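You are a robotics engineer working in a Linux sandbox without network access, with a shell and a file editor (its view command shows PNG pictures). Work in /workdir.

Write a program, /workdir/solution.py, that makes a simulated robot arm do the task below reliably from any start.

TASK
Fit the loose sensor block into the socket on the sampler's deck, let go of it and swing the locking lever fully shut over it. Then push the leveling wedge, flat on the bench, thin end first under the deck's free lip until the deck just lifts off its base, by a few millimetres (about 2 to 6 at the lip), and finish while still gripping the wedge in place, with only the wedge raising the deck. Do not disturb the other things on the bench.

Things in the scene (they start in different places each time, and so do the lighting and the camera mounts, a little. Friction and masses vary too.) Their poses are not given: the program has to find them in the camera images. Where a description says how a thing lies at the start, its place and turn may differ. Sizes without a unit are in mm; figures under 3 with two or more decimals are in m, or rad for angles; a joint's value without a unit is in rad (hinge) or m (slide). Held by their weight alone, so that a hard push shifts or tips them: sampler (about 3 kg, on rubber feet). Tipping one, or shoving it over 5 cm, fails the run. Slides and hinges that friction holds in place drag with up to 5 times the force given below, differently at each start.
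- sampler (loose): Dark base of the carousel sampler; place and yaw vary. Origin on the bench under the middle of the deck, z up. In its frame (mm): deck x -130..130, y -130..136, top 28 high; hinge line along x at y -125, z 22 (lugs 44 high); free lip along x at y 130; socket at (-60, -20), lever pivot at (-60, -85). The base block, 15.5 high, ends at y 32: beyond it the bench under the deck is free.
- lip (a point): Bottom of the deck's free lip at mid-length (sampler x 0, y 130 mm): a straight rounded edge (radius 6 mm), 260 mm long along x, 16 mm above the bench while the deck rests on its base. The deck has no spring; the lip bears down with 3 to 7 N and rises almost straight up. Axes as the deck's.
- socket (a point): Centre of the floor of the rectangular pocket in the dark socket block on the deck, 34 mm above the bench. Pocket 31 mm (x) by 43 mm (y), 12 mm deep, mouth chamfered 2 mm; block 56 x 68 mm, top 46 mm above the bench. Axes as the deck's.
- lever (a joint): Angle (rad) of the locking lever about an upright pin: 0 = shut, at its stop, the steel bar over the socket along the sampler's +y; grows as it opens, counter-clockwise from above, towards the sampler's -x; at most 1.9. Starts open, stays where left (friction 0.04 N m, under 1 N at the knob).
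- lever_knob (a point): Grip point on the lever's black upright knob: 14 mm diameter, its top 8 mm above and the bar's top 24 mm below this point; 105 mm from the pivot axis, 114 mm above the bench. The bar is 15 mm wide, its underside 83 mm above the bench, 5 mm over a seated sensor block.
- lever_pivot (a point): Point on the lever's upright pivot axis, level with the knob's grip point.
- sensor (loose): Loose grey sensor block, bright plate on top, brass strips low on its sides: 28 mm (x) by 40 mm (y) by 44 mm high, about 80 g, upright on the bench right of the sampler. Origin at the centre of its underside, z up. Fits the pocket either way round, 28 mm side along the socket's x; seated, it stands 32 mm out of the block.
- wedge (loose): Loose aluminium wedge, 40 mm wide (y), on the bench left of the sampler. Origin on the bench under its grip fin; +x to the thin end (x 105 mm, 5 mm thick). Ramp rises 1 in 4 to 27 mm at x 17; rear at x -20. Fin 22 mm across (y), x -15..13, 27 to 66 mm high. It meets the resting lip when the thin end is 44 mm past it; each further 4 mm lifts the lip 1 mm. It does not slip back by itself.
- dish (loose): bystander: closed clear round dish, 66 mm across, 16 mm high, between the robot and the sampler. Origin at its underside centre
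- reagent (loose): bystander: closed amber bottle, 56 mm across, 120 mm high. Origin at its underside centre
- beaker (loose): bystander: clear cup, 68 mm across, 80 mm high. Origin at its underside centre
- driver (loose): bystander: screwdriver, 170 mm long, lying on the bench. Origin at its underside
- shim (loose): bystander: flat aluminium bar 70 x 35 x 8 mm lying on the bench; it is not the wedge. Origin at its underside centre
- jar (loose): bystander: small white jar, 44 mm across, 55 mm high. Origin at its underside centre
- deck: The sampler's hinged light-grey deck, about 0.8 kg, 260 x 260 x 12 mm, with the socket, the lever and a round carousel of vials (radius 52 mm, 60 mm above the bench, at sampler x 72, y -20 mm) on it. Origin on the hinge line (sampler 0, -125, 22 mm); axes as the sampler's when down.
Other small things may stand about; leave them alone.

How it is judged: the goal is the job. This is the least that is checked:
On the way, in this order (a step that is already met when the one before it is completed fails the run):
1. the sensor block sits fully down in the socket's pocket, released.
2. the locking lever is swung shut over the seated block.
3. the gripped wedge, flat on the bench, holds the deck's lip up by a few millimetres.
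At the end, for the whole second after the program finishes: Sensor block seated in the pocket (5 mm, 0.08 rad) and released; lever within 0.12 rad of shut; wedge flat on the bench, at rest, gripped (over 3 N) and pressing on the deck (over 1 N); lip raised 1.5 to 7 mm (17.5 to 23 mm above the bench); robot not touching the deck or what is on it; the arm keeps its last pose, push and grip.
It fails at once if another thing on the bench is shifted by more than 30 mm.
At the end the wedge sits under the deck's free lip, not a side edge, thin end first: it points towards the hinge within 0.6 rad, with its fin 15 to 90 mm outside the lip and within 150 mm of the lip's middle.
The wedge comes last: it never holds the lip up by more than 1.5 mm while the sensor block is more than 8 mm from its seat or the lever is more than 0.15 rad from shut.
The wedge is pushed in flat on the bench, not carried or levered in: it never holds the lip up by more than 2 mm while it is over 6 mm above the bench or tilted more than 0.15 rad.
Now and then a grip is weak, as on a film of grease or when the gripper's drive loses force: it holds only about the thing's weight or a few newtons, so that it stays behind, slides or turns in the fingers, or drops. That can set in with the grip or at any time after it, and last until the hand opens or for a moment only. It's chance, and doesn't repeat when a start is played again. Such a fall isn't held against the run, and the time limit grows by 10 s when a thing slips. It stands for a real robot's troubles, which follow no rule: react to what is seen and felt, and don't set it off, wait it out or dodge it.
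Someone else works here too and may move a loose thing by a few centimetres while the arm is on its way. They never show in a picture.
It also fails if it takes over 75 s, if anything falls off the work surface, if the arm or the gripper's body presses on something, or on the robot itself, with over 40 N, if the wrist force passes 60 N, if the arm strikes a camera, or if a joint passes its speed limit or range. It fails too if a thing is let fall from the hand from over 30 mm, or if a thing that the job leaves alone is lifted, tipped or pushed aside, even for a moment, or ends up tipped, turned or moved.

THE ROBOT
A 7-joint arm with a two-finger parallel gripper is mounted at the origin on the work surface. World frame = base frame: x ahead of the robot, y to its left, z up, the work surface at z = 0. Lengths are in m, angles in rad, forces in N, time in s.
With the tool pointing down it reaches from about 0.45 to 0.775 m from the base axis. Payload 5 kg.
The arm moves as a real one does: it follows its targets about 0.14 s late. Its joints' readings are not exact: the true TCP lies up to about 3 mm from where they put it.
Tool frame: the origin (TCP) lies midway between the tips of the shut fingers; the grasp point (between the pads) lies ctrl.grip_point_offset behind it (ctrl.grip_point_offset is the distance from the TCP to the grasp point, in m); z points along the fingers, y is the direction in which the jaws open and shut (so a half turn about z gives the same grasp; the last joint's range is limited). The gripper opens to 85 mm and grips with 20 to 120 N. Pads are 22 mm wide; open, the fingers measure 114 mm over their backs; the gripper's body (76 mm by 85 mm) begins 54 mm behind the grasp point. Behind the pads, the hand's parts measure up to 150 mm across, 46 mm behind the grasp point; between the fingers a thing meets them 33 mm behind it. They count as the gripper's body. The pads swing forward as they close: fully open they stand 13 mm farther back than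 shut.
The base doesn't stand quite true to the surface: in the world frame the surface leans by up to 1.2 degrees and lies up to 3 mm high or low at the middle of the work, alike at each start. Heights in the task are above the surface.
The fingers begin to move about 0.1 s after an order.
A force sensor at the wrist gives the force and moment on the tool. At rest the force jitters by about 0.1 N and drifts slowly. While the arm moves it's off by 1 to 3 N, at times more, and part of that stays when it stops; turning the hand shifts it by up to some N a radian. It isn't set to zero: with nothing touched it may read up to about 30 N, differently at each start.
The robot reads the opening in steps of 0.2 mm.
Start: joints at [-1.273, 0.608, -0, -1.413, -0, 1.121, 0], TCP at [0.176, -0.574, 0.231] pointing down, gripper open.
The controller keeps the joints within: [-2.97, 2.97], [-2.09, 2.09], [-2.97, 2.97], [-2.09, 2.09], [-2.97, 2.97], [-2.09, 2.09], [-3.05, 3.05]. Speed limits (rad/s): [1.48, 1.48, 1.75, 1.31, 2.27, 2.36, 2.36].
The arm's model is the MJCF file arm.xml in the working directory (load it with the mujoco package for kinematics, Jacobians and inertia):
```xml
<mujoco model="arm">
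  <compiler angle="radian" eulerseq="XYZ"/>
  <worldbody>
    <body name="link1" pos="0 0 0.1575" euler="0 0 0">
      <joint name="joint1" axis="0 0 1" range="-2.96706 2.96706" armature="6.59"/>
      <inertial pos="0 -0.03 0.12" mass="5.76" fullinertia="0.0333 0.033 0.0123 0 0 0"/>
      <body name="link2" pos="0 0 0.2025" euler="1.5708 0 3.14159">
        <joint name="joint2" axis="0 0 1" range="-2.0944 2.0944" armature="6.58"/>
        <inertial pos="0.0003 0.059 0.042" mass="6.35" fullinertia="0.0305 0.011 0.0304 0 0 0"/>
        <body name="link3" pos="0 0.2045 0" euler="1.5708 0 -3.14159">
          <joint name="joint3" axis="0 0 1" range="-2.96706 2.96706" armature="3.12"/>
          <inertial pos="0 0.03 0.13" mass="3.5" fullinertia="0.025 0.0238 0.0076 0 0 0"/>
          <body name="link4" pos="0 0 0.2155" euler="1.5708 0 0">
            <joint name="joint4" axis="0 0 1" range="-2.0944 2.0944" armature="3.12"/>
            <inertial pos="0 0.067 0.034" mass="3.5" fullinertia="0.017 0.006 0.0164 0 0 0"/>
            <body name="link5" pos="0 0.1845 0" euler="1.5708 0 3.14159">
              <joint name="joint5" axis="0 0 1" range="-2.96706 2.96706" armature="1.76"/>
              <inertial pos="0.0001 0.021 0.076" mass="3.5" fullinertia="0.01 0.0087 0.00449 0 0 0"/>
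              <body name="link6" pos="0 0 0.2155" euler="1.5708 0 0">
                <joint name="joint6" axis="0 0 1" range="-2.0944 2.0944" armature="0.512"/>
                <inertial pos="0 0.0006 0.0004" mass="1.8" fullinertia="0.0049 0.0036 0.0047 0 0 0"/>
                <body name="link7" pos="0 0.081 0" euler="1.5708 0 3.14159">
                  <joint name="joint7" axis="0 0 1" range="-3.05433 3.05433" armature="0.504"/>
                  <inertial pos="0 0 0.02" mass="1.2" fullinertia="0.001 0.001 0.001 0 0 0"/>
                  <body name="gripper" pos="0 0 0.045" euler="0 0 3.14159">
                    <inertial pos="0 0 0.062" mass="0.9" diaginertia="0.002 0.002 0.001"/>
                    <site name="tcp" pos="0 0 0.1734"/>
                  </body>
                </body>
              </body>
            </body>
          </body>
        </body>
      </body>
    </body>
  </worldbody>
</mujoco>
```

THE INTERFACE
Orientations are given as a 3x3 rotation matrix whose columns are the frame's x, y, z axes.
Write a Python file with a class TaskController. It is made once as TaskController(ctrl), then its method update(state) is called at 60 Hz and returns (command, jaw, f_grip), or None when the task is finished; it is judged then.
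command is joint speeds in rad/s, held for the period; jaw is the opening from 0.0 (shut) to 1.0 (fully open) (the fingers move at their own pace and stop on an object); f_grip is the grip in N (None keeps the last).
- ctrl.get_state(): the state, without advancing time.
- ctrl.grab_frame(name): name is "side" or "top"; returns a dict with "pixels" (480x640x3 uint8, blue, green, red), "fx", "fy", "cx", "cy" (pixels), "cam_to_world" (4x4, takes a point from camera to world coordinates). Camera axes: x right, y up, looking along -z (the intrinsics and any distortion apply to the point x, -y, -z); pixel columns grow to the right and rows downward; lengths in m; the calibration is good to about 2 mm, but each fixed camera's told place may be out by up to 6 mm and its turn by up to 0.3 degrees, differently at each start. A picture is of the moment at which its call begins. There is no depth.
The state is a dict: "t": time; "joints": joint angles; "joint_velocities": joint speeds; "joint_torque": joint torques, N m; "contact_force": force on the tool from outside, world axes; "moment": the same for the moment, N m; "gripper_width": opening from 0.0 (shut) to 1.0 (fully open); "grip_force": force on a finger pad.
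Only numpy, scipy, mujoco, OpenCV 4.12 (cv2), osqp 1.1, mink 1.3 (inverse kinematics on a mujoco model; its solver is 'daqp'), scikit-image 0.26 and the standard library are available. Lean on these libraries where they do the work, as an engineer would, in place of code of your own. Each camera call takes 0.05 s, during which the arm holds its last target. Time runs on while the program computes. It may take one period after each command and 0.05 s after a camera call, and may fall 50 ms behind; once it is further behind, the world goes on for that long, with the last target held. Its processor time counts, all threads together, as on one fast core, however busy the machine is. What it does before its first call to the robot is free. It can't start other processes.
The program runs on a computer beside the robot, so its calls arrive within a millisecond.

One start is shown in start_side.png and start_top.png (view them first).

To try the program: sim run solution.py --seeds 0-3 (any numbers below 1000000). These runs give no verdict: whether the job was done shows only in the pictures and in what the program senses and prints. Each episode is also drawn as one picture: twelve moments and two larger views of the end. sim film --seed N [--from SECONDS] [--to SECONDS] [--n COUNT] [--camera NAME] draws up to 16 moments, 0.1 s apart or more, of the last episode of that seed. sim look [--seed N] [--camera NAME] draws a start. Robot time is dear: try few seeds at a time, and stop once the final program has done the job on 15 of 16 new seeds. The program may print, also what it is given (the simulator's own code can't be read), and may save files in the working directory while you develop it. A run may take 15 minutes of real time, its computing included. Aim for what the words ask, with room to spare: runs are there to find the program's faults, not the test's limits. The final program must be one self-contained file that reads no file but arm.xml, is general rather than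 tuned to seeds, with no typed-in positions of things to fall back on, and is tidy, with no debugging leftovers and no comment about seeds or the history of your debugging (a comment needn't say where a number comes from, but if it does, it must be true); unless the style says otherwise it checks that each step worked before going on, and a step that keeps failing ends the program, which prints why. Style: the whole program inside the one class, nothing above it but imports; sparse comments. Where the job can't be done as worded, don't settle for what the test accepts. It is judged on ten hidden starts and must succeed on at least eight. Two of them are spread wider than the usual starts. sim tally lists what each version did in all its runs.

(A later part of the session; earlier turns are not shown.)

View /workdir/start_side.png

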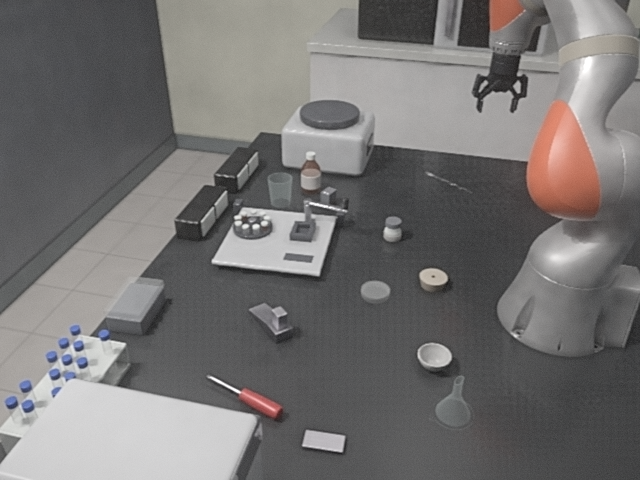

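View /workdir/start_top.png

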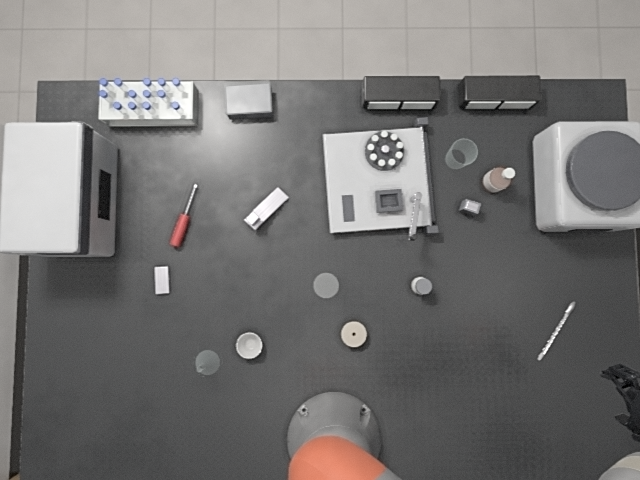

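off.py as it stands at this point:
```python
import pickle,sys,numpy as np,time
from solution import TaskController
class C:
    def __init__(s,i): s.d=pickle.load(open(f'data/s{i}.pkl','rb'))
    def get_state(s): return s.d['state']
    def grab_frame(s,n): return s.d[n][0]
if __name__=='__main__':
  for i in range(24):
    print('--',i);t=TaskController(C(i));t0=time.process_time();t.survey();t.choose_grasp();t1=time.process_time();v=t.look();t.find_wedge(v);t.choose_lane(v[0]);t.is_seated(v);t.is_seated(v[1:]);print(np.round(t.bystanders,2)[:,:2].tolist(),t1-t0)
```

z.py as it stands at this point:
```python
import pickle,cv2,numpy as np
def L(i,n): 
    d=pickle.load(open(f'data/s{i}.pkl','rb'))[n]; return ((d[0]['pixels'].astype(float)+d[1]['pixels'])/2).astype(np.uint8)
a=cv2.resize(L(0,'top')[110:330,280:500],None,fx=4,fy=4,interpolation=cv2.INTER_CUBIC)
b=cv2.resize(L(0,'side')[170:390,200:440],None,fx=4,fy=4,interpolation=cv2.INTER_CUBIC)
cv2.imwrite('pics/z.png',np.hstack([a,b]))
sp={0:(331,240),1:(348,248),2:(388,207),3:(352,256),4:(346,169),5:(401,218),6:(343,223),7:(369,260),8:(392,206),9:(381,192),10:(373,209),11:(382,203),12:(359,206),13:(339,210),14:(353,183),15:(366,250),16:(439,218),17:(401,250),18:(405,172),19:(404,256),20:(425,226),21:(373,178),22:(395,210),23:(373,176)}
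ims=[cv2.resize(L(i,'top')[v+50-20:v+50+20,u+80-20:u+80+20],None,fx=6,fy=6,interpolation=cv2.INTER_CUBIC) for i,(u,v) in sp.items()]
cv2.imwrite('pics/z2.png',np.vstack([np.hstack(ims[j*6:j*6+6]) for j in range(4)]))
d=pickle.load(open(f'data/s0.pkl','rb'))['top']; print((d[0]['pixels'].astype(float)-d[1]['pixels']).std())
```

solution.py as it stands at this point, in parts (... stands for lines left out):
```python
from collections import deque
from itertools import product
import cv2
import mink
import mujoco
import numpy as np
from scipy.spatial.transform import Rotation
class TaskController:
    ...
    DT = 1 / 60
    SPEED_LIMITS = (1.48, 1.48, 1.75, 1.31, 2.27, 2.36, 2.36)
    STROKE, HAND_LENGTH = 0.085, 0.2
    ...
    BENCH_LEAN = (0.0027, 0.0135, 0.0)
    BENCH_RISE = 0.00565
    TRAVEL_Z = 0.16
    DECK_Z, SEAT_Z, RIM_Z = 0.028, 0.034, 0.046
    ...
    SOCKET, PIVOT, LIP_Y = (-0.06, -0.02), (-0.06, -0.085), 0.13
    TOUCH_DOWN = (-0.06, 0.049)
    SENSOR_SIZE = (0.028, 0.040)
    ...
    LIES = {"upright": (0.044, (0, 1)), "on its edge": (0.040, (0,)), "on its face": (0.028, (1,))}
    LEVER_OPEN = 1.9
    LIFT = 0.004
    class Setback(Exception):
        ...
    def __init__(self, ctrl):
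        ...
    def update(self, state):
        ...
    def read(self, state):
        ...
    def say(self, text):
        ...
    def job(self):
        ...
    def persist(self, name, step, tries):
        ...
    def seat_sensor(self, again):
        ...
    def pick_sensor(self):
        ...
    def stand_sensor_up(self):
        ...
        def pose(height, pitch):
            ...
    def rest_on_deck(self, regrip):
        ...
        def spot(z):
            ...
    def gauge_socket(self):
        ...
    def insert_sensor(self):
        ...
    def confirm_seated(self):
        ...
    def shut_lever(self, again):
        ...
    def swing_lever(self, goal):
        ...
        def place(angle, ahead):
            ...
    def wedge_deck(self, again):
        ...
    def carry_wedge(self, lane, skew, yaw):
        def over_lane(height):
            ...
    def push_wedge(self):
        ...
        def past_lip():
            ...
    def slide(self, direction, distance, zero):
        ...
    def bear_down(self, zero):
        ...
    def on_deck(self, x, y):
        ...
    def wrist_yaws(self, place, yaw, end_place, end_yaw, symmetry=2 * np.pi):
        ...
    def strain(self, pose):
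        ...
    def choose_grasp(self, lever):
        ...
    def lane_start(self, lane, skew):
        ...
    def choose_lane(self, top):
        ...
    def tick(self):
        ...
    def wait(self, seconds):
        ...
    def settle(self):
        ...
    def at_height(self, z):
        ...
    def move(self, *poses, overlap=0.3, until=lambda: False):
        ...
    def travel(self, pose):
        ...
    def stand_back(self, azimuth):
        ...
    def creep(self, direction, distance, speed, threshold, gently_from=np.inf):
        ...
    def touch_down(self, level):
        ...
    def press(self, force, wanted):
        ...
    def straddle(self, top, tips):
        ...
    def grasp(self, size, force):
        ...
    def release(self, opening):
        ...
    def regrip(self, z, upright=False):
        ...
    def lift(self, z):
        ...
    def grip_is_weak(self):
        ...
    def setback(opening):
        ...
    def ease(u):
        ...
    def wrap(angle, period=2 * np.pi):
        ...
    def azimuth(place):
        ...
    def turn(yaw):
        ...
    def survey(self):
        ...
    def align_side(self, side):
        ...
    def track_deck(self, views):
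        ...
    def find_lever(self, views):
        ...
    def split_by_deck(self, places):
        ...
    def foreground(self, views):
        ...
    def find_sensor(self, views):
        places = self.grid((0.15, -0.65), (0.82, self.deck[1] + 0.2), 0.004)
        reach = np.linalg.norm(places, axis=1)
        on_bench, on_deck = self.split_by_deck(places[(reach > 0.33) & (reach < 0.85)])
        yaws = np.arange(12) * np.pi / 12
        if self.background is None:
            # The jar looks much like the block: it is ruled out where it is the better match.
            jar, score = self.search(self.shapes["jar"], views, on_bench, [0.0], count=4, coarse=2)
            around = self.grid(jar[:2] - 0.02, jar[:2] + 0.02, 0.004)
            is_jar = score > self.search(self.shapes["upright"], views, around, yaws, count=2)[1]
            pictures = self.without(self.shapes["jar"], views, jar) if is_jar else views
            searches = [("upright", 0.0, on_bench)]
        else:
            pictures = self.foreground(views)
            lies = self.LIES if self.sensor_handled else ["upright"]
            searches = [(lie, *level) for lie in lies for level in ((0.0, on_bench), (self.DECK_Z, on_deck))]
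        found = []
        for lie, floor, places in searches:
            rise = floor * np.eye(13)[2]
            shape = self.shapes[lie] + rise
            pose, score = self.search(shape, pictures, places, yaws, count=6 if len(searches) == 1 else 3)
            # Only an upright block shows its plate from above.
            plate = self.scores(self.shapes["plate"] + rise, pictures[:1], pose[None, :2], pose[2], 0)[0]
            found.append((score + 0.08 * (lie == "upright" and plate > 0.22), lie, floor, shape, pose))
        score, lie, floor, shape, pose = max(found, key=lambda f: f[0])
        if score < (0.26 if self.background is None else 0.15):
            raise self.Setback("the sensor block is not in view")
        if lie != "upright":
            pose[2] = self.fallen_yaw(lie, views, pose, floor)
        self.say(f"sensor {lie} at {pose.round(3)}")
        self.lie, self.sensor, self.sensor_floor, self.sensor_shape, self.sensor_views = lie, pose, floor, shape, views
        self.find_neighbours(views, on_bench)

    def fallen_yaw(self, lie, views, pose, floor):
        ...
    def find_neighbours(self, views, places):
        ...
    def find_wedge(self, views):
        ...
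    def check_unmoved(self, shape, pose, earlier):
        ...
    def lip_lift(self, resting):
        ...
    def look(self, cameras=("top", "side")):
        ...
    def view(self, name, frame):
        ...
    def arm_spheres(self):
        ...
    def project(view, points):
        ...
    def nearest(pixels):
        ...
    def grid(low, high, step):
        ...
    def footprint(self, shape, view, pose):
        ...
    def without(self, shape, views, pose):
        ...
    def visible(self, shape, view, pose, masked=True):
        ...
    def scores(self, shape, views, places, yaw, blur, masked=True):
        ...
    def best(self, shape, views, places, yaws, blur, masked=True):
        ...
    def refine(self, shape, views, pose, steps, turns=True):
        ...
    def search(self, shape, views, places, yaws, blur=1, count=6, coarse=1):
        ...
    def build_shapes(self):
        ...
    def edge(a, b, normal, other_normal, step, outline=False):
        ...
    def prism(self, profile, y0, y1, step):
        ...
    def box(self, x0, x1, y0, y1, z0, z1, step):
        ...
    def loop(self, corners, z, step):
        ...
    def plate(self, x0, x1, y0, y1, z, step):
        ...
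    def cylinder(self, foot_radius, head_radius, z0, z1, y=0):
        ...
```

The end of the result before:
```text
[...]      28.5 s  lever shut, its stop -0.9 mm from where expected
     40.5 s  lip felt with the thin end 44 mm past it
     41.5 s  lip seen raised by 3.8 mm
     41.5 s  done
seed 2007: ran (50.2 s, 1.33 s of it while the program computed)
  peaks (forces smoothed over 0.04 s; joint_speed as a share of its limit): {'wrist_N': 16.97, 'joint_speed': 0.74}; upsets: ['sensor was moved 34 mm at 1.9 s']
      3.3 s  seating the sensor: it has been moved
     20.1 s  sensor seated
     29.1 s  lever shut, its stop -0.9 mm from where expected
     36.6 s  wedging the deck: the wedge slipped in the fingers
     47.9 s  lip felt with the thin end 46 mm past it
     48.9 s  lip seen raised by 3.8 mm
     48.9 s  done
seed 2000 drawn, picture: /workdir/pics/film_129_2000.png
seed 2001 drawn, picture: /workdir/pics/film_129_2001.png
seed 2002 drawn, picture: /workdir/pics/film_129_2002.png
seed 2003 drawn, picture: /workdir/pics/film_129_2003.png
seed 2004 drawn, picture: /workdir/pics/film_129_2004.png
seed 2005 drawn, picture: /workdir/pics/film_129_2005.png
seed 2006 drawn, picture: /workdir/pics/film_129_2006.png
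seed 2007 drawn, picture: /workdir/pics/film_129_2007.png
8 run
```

```bash
cd /workdir; python - <<'E'
import numpy as np
from off import C
from solution import TaskController
t=TaskController(C(0))
for y in (.1,.2,.3):
    t.deck=np.array([.8,y,0]);p=t.grid((.15,-.65),(.82,y+.2),.004);r=np.linalg.norm(p,axis=1);print(y,len(t.split_by_deck(p[(r>.33)&(r<.85)])[0]))
E
sim run solution.py --seeds 2008-2015 | cut -c1-200 | grep -v -e ' at \[' -e printed
python - <<'E'
import cv2,glob,numpy as np
for k in range(2):
    ims=[]
    for s in range(2000+8*k,2008+8*k):
        im=cv2.imread(sorted(glob.glob(f'/workdir/pics/film_*_{s}.png'))[-1])
        a=np.hstack([im[675+70:675+290,200:480],im[675+130:675+350,600+150:600+410]]);a=cv2.resize(a,None,fx=1.8,fy=1.8,interpolation=cv2.INTER_CUBIC);cv2.putText(a,str(s),(5,25),0,.8,(0,255,255),2);ims.append(a)
    cv2.imwrite(f'/workdir/pics/end{k}.png',np.vstack([np.hstack(ims[j*2:j*2+2]) for j in range(4)]))
E
```

View /workdir/pics/end0.png

View /workdir/pics/end1.png

```text
0.1 29648
0.2 33688
0.3 37661
seed 2008: ran (37.84 s, 0.81 s of it while the program computed)
  peaks (forces smoothed over 0.04 s; joint_speed as a share of its limit): {'wrist_N': 16.68, 'joint_speed': 0.74}
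     15.9 s  sensor seated
     24.0 s  lever shut, its stop -1.1 mm from where expected
     35.6 s  lip felt with the thin end 43 mm past it
     36.5 s  lip seen raised by 3.7 mm
     36.5 s  done
seed 2009: ran (42.42 s, 0.95 s of it while the program computed)
  peaks (forces smoothed over 0.04 s; joint_speed as a share of its limit): {'wrist_N': 17.67, 'joint_speed': 0.74}; upsets: ['sensor was moved 31 mm at 1.5 s']
      2.6 s  seating the sensor: it has been moved
     19.6 s  sensor seated
     28.3 s  lever shut, its stop -1.0 mm from where expected
     40.1 s  lip felt with the thin end 48 mm past it
     41.1 s  lip seen raised by 4.3 mm
     41.1 s  done
seed 2010: ran (40.38 s, 0.75 s of it while the program computed)
  peaks (forces smoothed over 0.04 s; joint_speed as a share of its limit): {'wrist_N': 18.68, 'joint_speed': 0.74}
      4.9 s  the grip has weakened to 24 N
     18.1 s  sensor seated
     26.3 s  lever shut, its stop -0.9 mm from where expected
     38.1 s  lip felt with the thin end 48 mm past it
     39.1 s  lip seen raised by 4.0 mm
     39.1 s  done
seed 2011: ran (50.35 s, 1.3 s of it while the program computed)
  peaks (forces smoothed over 0.04 s; joint_speed as a share of its limit): {'wrist_N': 15.06, 'joint_speed': 0.74}; upsets: ['sensor was moved 30 mm at 2.0 s']
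      2.9 s  seating the sensor: it has been moved
     12.8 s  the grip on the block has slipped or weakened
     20.5 s  sensor seated
     29.5 s  lever shut, its stop -1.0 mm from where expected
     37.5 s  wedging the deck: the wedge slipped in the fingers
     48.1 s  lip felt with the thin end 44 mm past it
     49.0 s  lip seen raised by 4.1 mm
     49.0 s  done
seed 2012: ran (39.75 s, 0.68 s of it while the program computed)
  peaks (forces smoothed over 0.04 s; joint_speed as a share of its limit): {'wrist_N': 15.54, 'joint_speed': 0.74}
     15.8 s  sensor seated
     24.2 s  lever shut, its stop -1.0 mm from where expected
     28.5 s  the grip has weakened to 41 N
     37.5 s  lip felt with the thin end 47 mm past it
     38.5 s  lip seen raised by 3.7 mm
     38.5 s  done
seed 2013: ran (41.34 s, 1.12 s of it while the program computed)
  peaks (forces smoothed over 0.04 s; joint_speed as a share of its limit): {'wrist_N': 17.99, 'joint_speed': 0.74}; upsets: ['sensor was moved 24 mm at 1.7 s']
      2.8 s  seating the sensor: it has been moved
     19.7 s  sensor seated
     28.1 s  lever shut, its stop -1.0 mm from where expected
     39.1 s  lip felt with the thin end 44 mm past it
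     40.0 s  lip seen raised by 4.1 mm
     40.0 s  done
seed 2014: ran (41.82 s, 1.02 s of it while the program computed)
  peaks (forces smoothed over 0.04 s; joint_speed as a share of its limit): {'wrist_N': 17.56, 'joint_speed': 0.74}; upsets: ['sensor was moved 28 mm at 1.9 s']
      3.0 s  seating the sensor: it has been moved
     20.0 s  sensor seated
     27.9 s  lever shut, its stop -1.2 mm from where expected
     39.5 s  lip felt with the thin end 39 mm past it
     40.5 s  lip seen raised by 4.1 mm
     40.5 s  done
seed 2015: ran (43.66 s, 1.16 s of it while the program computed)
  peaks (forces smoothed over 0.04 s; joint_speed as a share of its limit): {'wrist_N': 16.48, 'joint_speed': 0.75}; upsets: ['sensor was moved 31 mm at 1.9 s']
      3.0 s  seating the sensor: it has been moved
     20.2 s  sensor seated
     29.4 s  lever shut, its stop -4.5 mm from where expected
     41.4 s  lip felt with the thin end 42 mm past it
     42.4 s  lip seen raised by 3.7 mm
     42.4 s  done
seed 2008 drawn, picture: /workdir/pics/film_137_2008.png
seed 2009 drawn, picture: /workdir/pics/film_137_2009.png
seed 2010 drawn, picture: /workdir/pics/film_137_2010.png
seed 2011 drawn, picture: /workdir/pics/film_137_2011.png
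seed 2012 drawn, picture: /workdir/pics/film_137_2012.png
seed 2013 drawn, picture: /workdir/pics/film_137_2013.png
seed 2014 drawn, picture: /workdir/pics/film_137_2014.png
seed 2015 drawn, picture: /workdir/pics/film_137_2015.png
8 run
```

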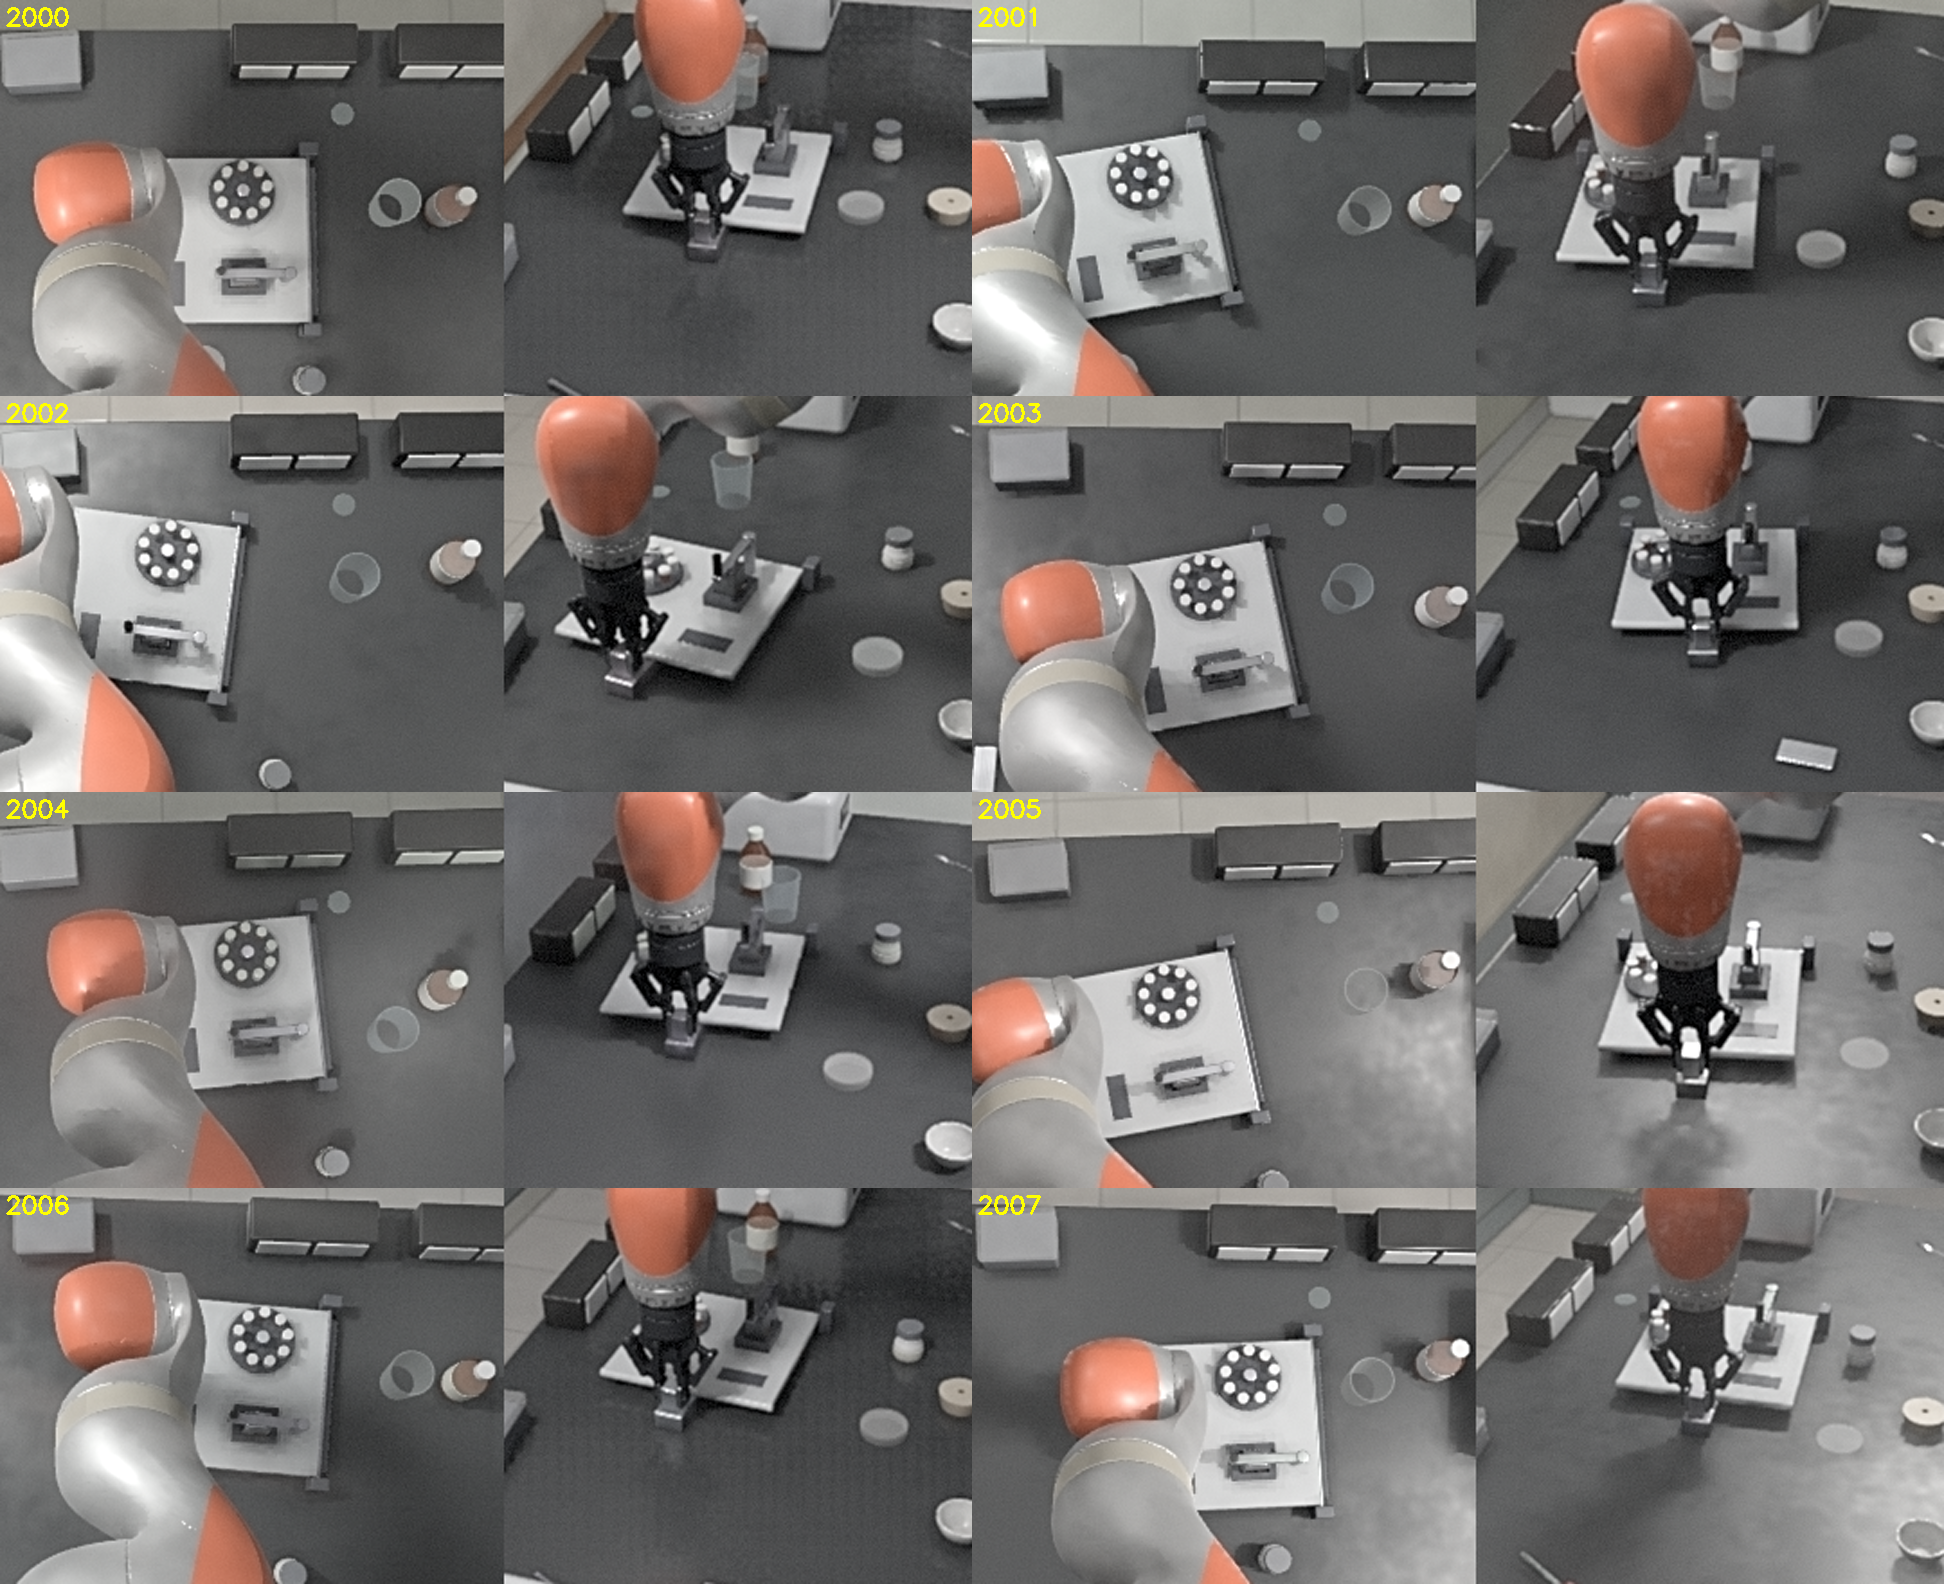

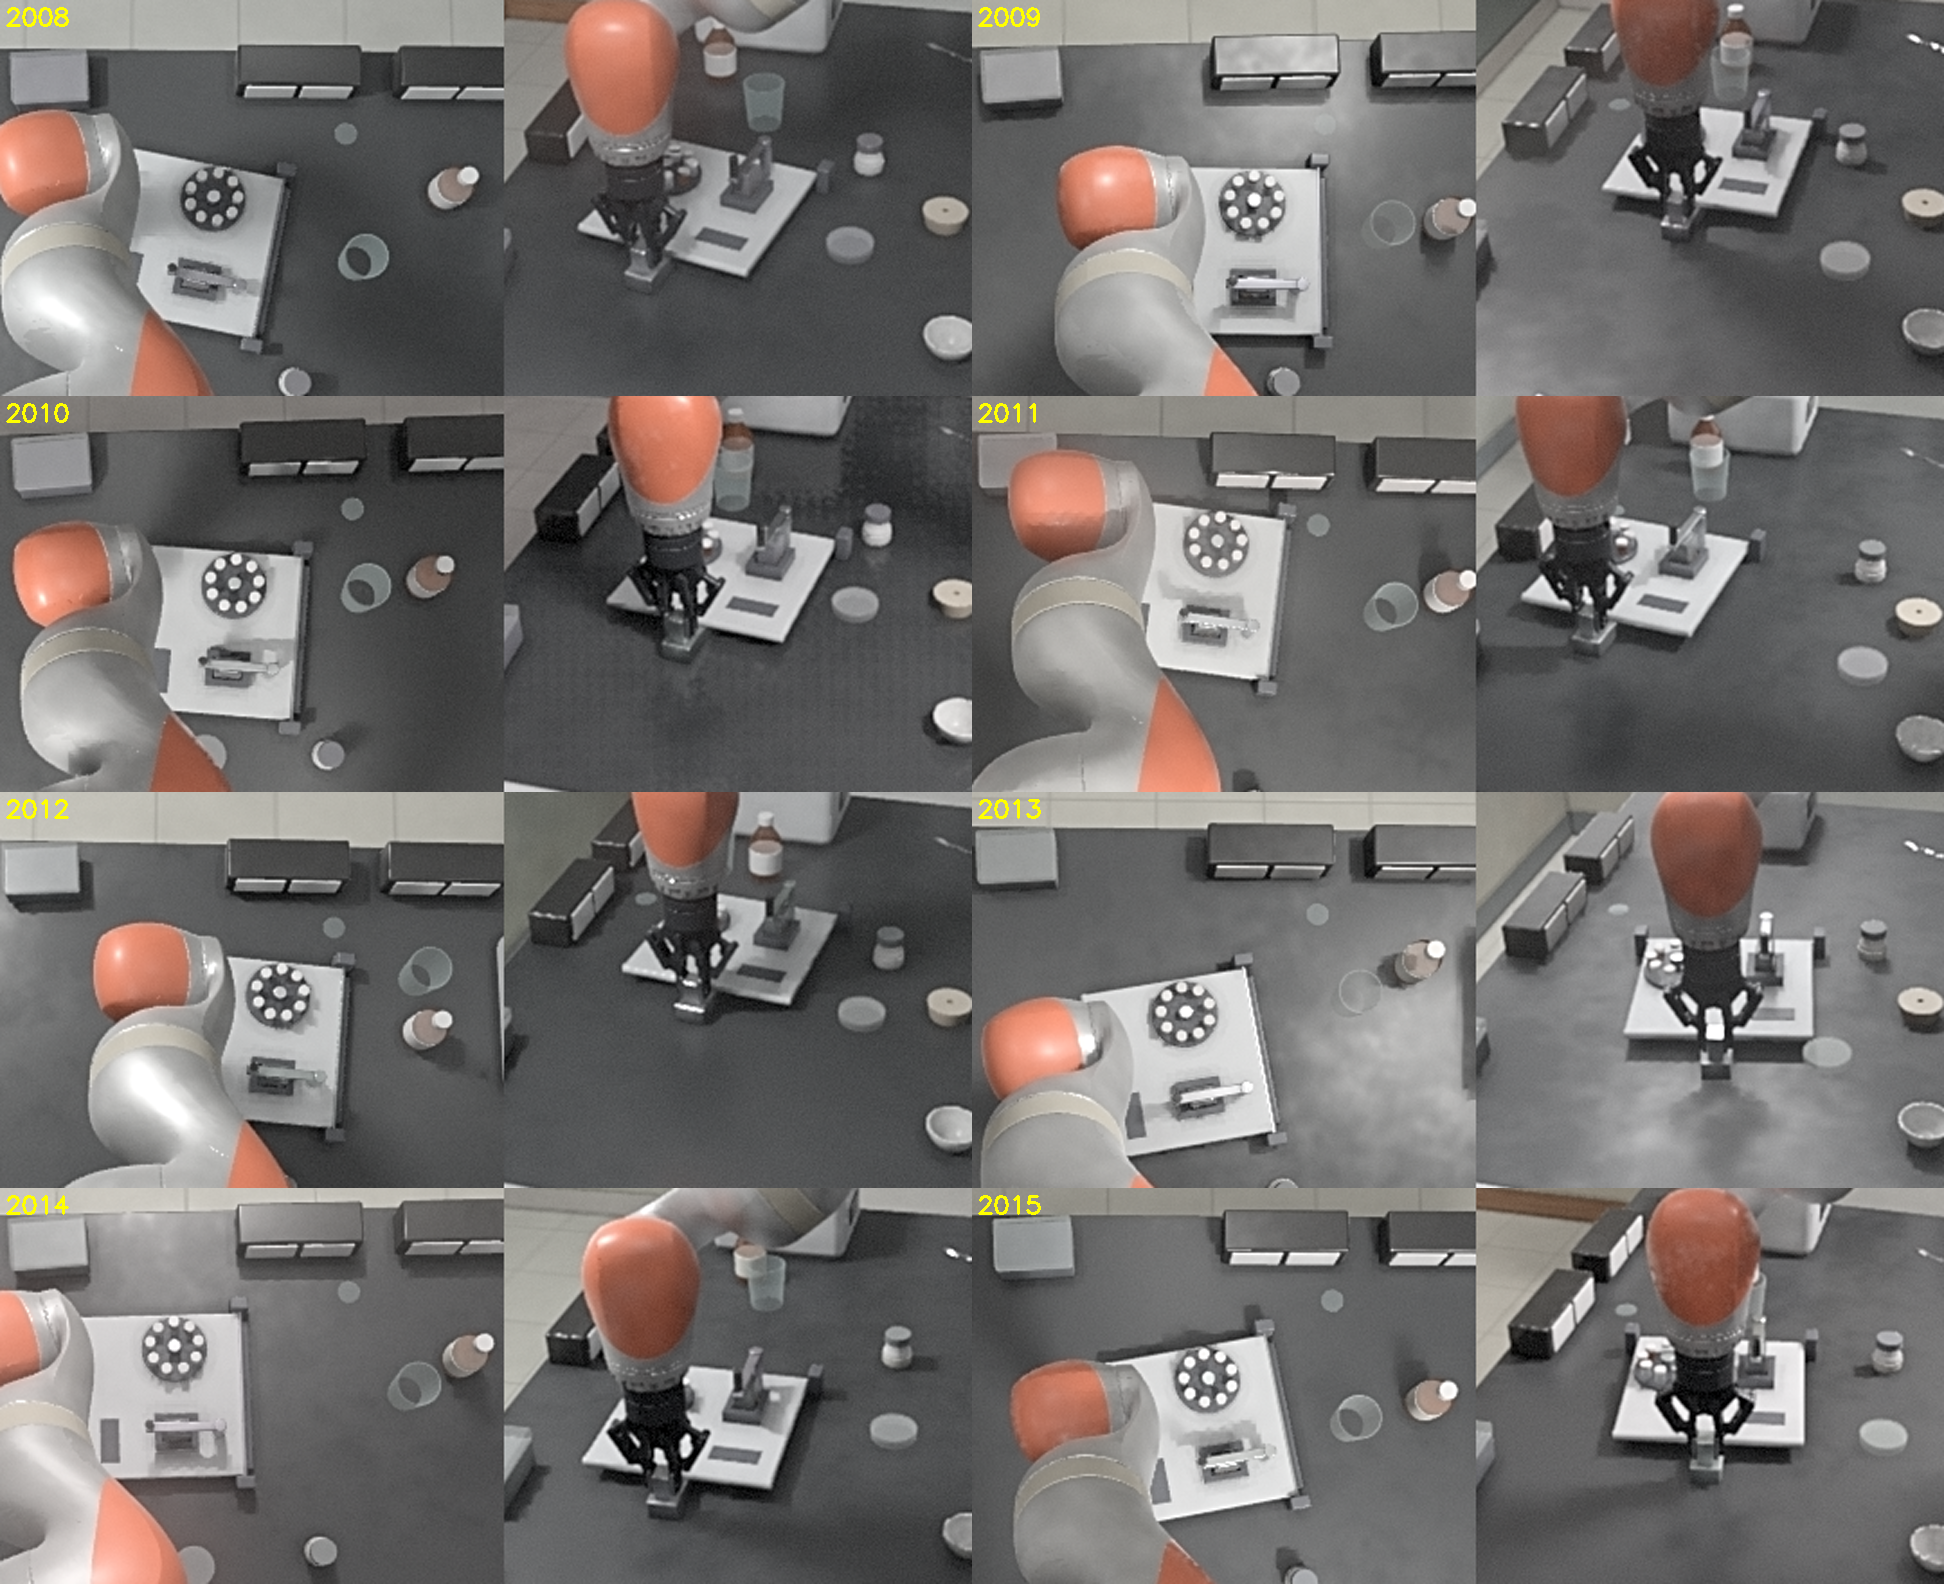

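```bash
cd /workdir; cp solution.py prev.py; sed -i 's/(0.82, self.deck\[1\] + 0.2), 0.004)/(0.82, min(self.deck[1] + 0.2, 0.32)), 0.004)/' solution.py; diff prev.py solution.py
OMP_NUM_THREADS=1 python - <<'E'
import numpy as np,io,contextlib,prev,solution,cv2,glob
from off import C
t=solution.TaskController(C(0));m=0
for x in (.45,.6,.84):
  for y in (.1,.2,.3):
    t.deck=np.array([x,y,0]);p=t.grid((.15,-.65),(.82,min(y+.2,.32)),.004);r=np.linalg.norm(p,axis=1);m=max(m,len(t.split_by_deck(p[(r>.33)&(r<.85)])[0]))
print('max places',m)
same=0
for i in range(80):
    o=[]
    for M in (prev,solution):
        t=M.TaskController(C(i))
        with contextlib.redirect_stdout(io.StringIO()): t.survey()
        o.append(np.r_[t.sensor,t.wedge,t.deck])
    same+=np.array_equal(*o)
print('identical',same)
ims=[]
for s in range(2000,2016):
    im=cv2.imread(sorted(glob.glob(f'pics/film_*_{s}.png'))[-1]).astype(int)
    d=np.clip(128+2*(im[450:675,900:1200]-im[0:225,0:300]),0,255).astype('u1')[55:,30:250];d=cv2.resize(d,None,fx=2.1,fy=2.1,interpolation=cv2.INTER_CUBIC);cv2.putText(d,str(s),(5,25),0,.8,(0,255,255),2);ims.append(d)
cv2.imwrite('pics/z.png',np.vstack([np.hstack(ims[j*4:j*4+4]) for j in range(4)]))
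E
sim run solution.py --seeds 2016-2017 | cut -c1-200 | grep -v -e ' at \[' -e printed; sim tally | tail -30
```

View /workdir/pics/z.png

```text
764c764
<         places = self.grid((0.15, -0.65), (0.82, self.deck[1] + 0.2), 0.004)
---
>         places = self.grid((0.15, -0.65), (0.82, min(self.deck[1] + 0.2, 0.32)), 0.004)
max places 32065
identical 80
seed 2016: ran (44.28 s, 1.1 s of it while the program computed)
  peaks (forces smoothed over 0.04 s; joint_speed as a share of its limit): {'wrist_N': 15.81, 'joint_speed': 0.74}; upsets: ['sensor was moved 34 mm at 2.0 s']
      2.9 s  seating the sensor: it has been moved
     13.7 s  the grip on the block has slipped or weakened
     21.1 s  sensor seated
     29.6 s  lever shut, its stop -1.1 mm from where expected
     42.0 s  lip felt with the thin end 42 mm past it
     43.0 s  lip seen raised by 3.8 mm
     43.0 s  done
seed 2017: ran (46.78 s, 1.07 s of it while the program computed)
  peaks (forces smoothed over 0.04 s; joint_speed as a share of its limit): {'wrist_N': 9.54, 'joint_speed': 0.74}; upsets: ['sensor was moved 28 mm at 1.9 s']
      3.0 s  seating the sensor: it has been moved
     23.8 s  sensor seated
     32.5 s  lever shut, its stop -1.0 mm from where expected
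     44.5 s  lip felt with the thin end 47 mm past it
     45.5 s  lip seen raised by 3.3 mm
     45.5 s  done
seed 2016 drawn, picture: /workdir/pics/film_139_2016.png
seed 2017 drawn, picture: /workdir/pics/film_139_2017.png
2 run
versions 1-6: 93 runs
version 7, dev.py: 4 runs, on seeds 28,30,32,35; peak wrist force 42 N, highest fall 0 mm, largest shift of a thing to be left alone 0 mm
version 8, dev.py: 9 runs, on seeds 8-15,32; peak wrist force 20 N, highest fall 0 mm, largest shift of a thing to be left alone 0 mm
version 9, dev_16.py: 1 runs, on seeds 16; peak wrist force 22 N, highest fall 1 mm, largest shift of a thing to be left alone 0 mm
version 10, dev_17.py: 1 runs, on seeds 17; peak wrist force 42 N, highest fall 60 mm, largest shift of a thing to be left alone 5 mm
version 11, dev_17.py: 1 runs, on seeds 17; peak wrist force 15 N, highest fall 66 mm, largest shift of a thing to be left alone 0 mm
version 12, dev_18.py: 1 runs, on seeds 18; peak wrist force 8 N, highest fall 66 mm, largest shift of a thing to be left alone 1 mm
version 13, dev_18.py: 1 runs, on seeds 18; peak wrist force 17 N, highest fall 86 mm, largest shift of a thing to be left alone 1 mm
version 14, dev_19.py: 1 runs, on seeds 19; peak wrist force 17 N, highest fall 66 mm, largest shift of a thing to be left alone 0 mm
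version 15, solution.py: 8 runs, on seeds 1000-1007; peak wrist force 61 N, highest fall 0 mm, largest shift of a thing to be left alone 0 mm
version 16, solution.py: 1 runs, on seeds 1001; peak wrist force 16 N, highest fall 0 mm, largest shift of a thing to be left alone 0 mm
version 17, solution.py: 16 runs, on seeds 2000-2015; peak wrist force 19 N, highest fall 10 mm, largest shift of a thing to be left alone 0 mm
version 18, solution.py as it stands: 2 runs, on seeds 2016-2017; peak wrist force 16 N, highest fall 0 mm, largest shift of a thing to be left alone 0 mm
```

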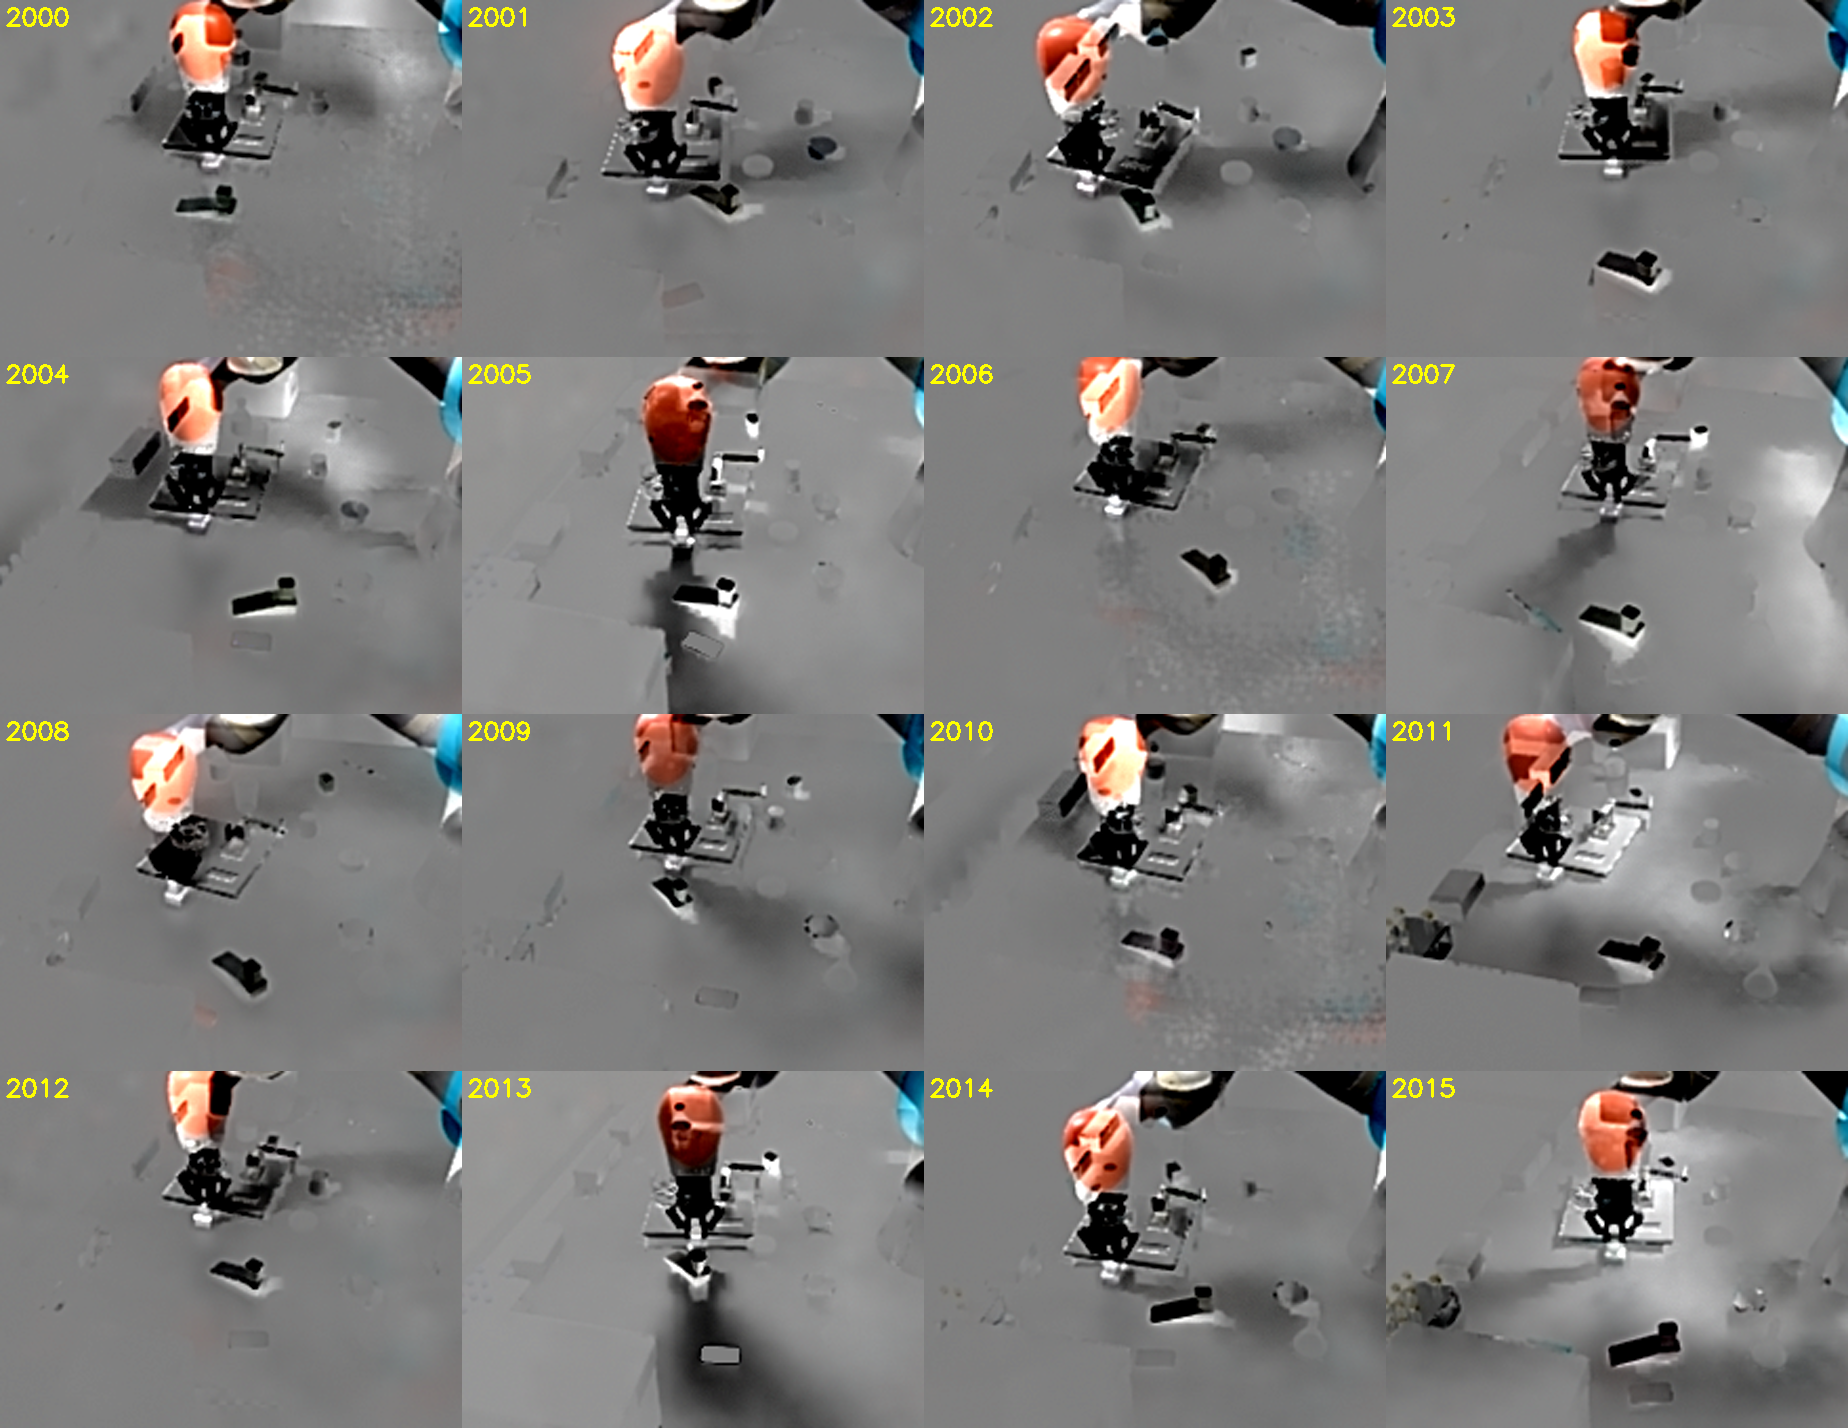

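```bash
cd /workdir && python -c "
import ast;t=ast.parse(open('solution.py').read());print([type(n).__name__ for n in t.body])"; wc -l solution.py; grep -n -i -E "seed|debug|imwrite|open\(|np\.load|np\.save" solution.py; sim tally | tail -60
```

```text
['ImportFrom', 'ImportFrom', 'Import', 'Import', 'Import', 'Import', 'ImportFrom', 'ClassDef']
1065 solution.py
versions 1-6: 93 runs
version 7, dev.py: 4 runs, on seeds 28,30,32,35; peak wrist force 42 N, highest fall 0 mm, largest shift of a thing to be left alone 0 mm
version 8, dev.py: 9 runs, on seeds 8-15,32; peak wrist force 20 N, highest fall 0 mm, largest shift of a thing to be left alone 0 mm
version 9, dev_16.py: 1 runs, on seeds 16; peak wrist force 22 N, highest fall 1 mm, largest shift of a thing to be left alone 0 mm
version 10, dev_17.py: 1 runs, on seeds 17; peak wrist force 42 N, highest fall 60 mm, largest shift of a thing to be left alone 5 mm
version 11, dev_17.py: 1 runs, on seeds 17; peak wrist force 15 N, highest fall 66 mm, largest shift of a thing to be left alone 0 mm
version 12, dev_18.py: 1 runs, on seeds 18; peak wrist force 8 N, highest fall 66 mm, largest shift of a thing to be left alone 1 mm
version 13, dev_18.py: 1 runs, on seeds 18; peak wrist force 17 N, highest fall 86 mm, largest shift of a thing to be left alone 1 mm
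version 14, dev_19.py: 1 runs, on seeds 19; peak wrist force 17 N, highest fall 66 mm, largest shift of a thing to be left alone 0 mm
version 15, solution.py: 8 runs, on seeds 1000-1007; peak wrist force 61 N, highest fall 0 mm, largest shift of a thing to be left alone 0 mm
version 16, solution.py: 1 runs, on seeds 1001; peak wrist force 16 N, highest fall 0 mm, largest shift of a thing to be left alone 0 mm
version 17, solution.py: 16 runs, on seeds 2000-2015; peak wrist force 19 N, highest fall 10 mm, largest shift of a thing to be left alone 0 mm
version 18, solution.py as it stands: 2 runs, on seeds 2016-2017; peak wrist force 16 N, highest fall 0 mm, largest shift of a thing to be left alone 0 mm
```

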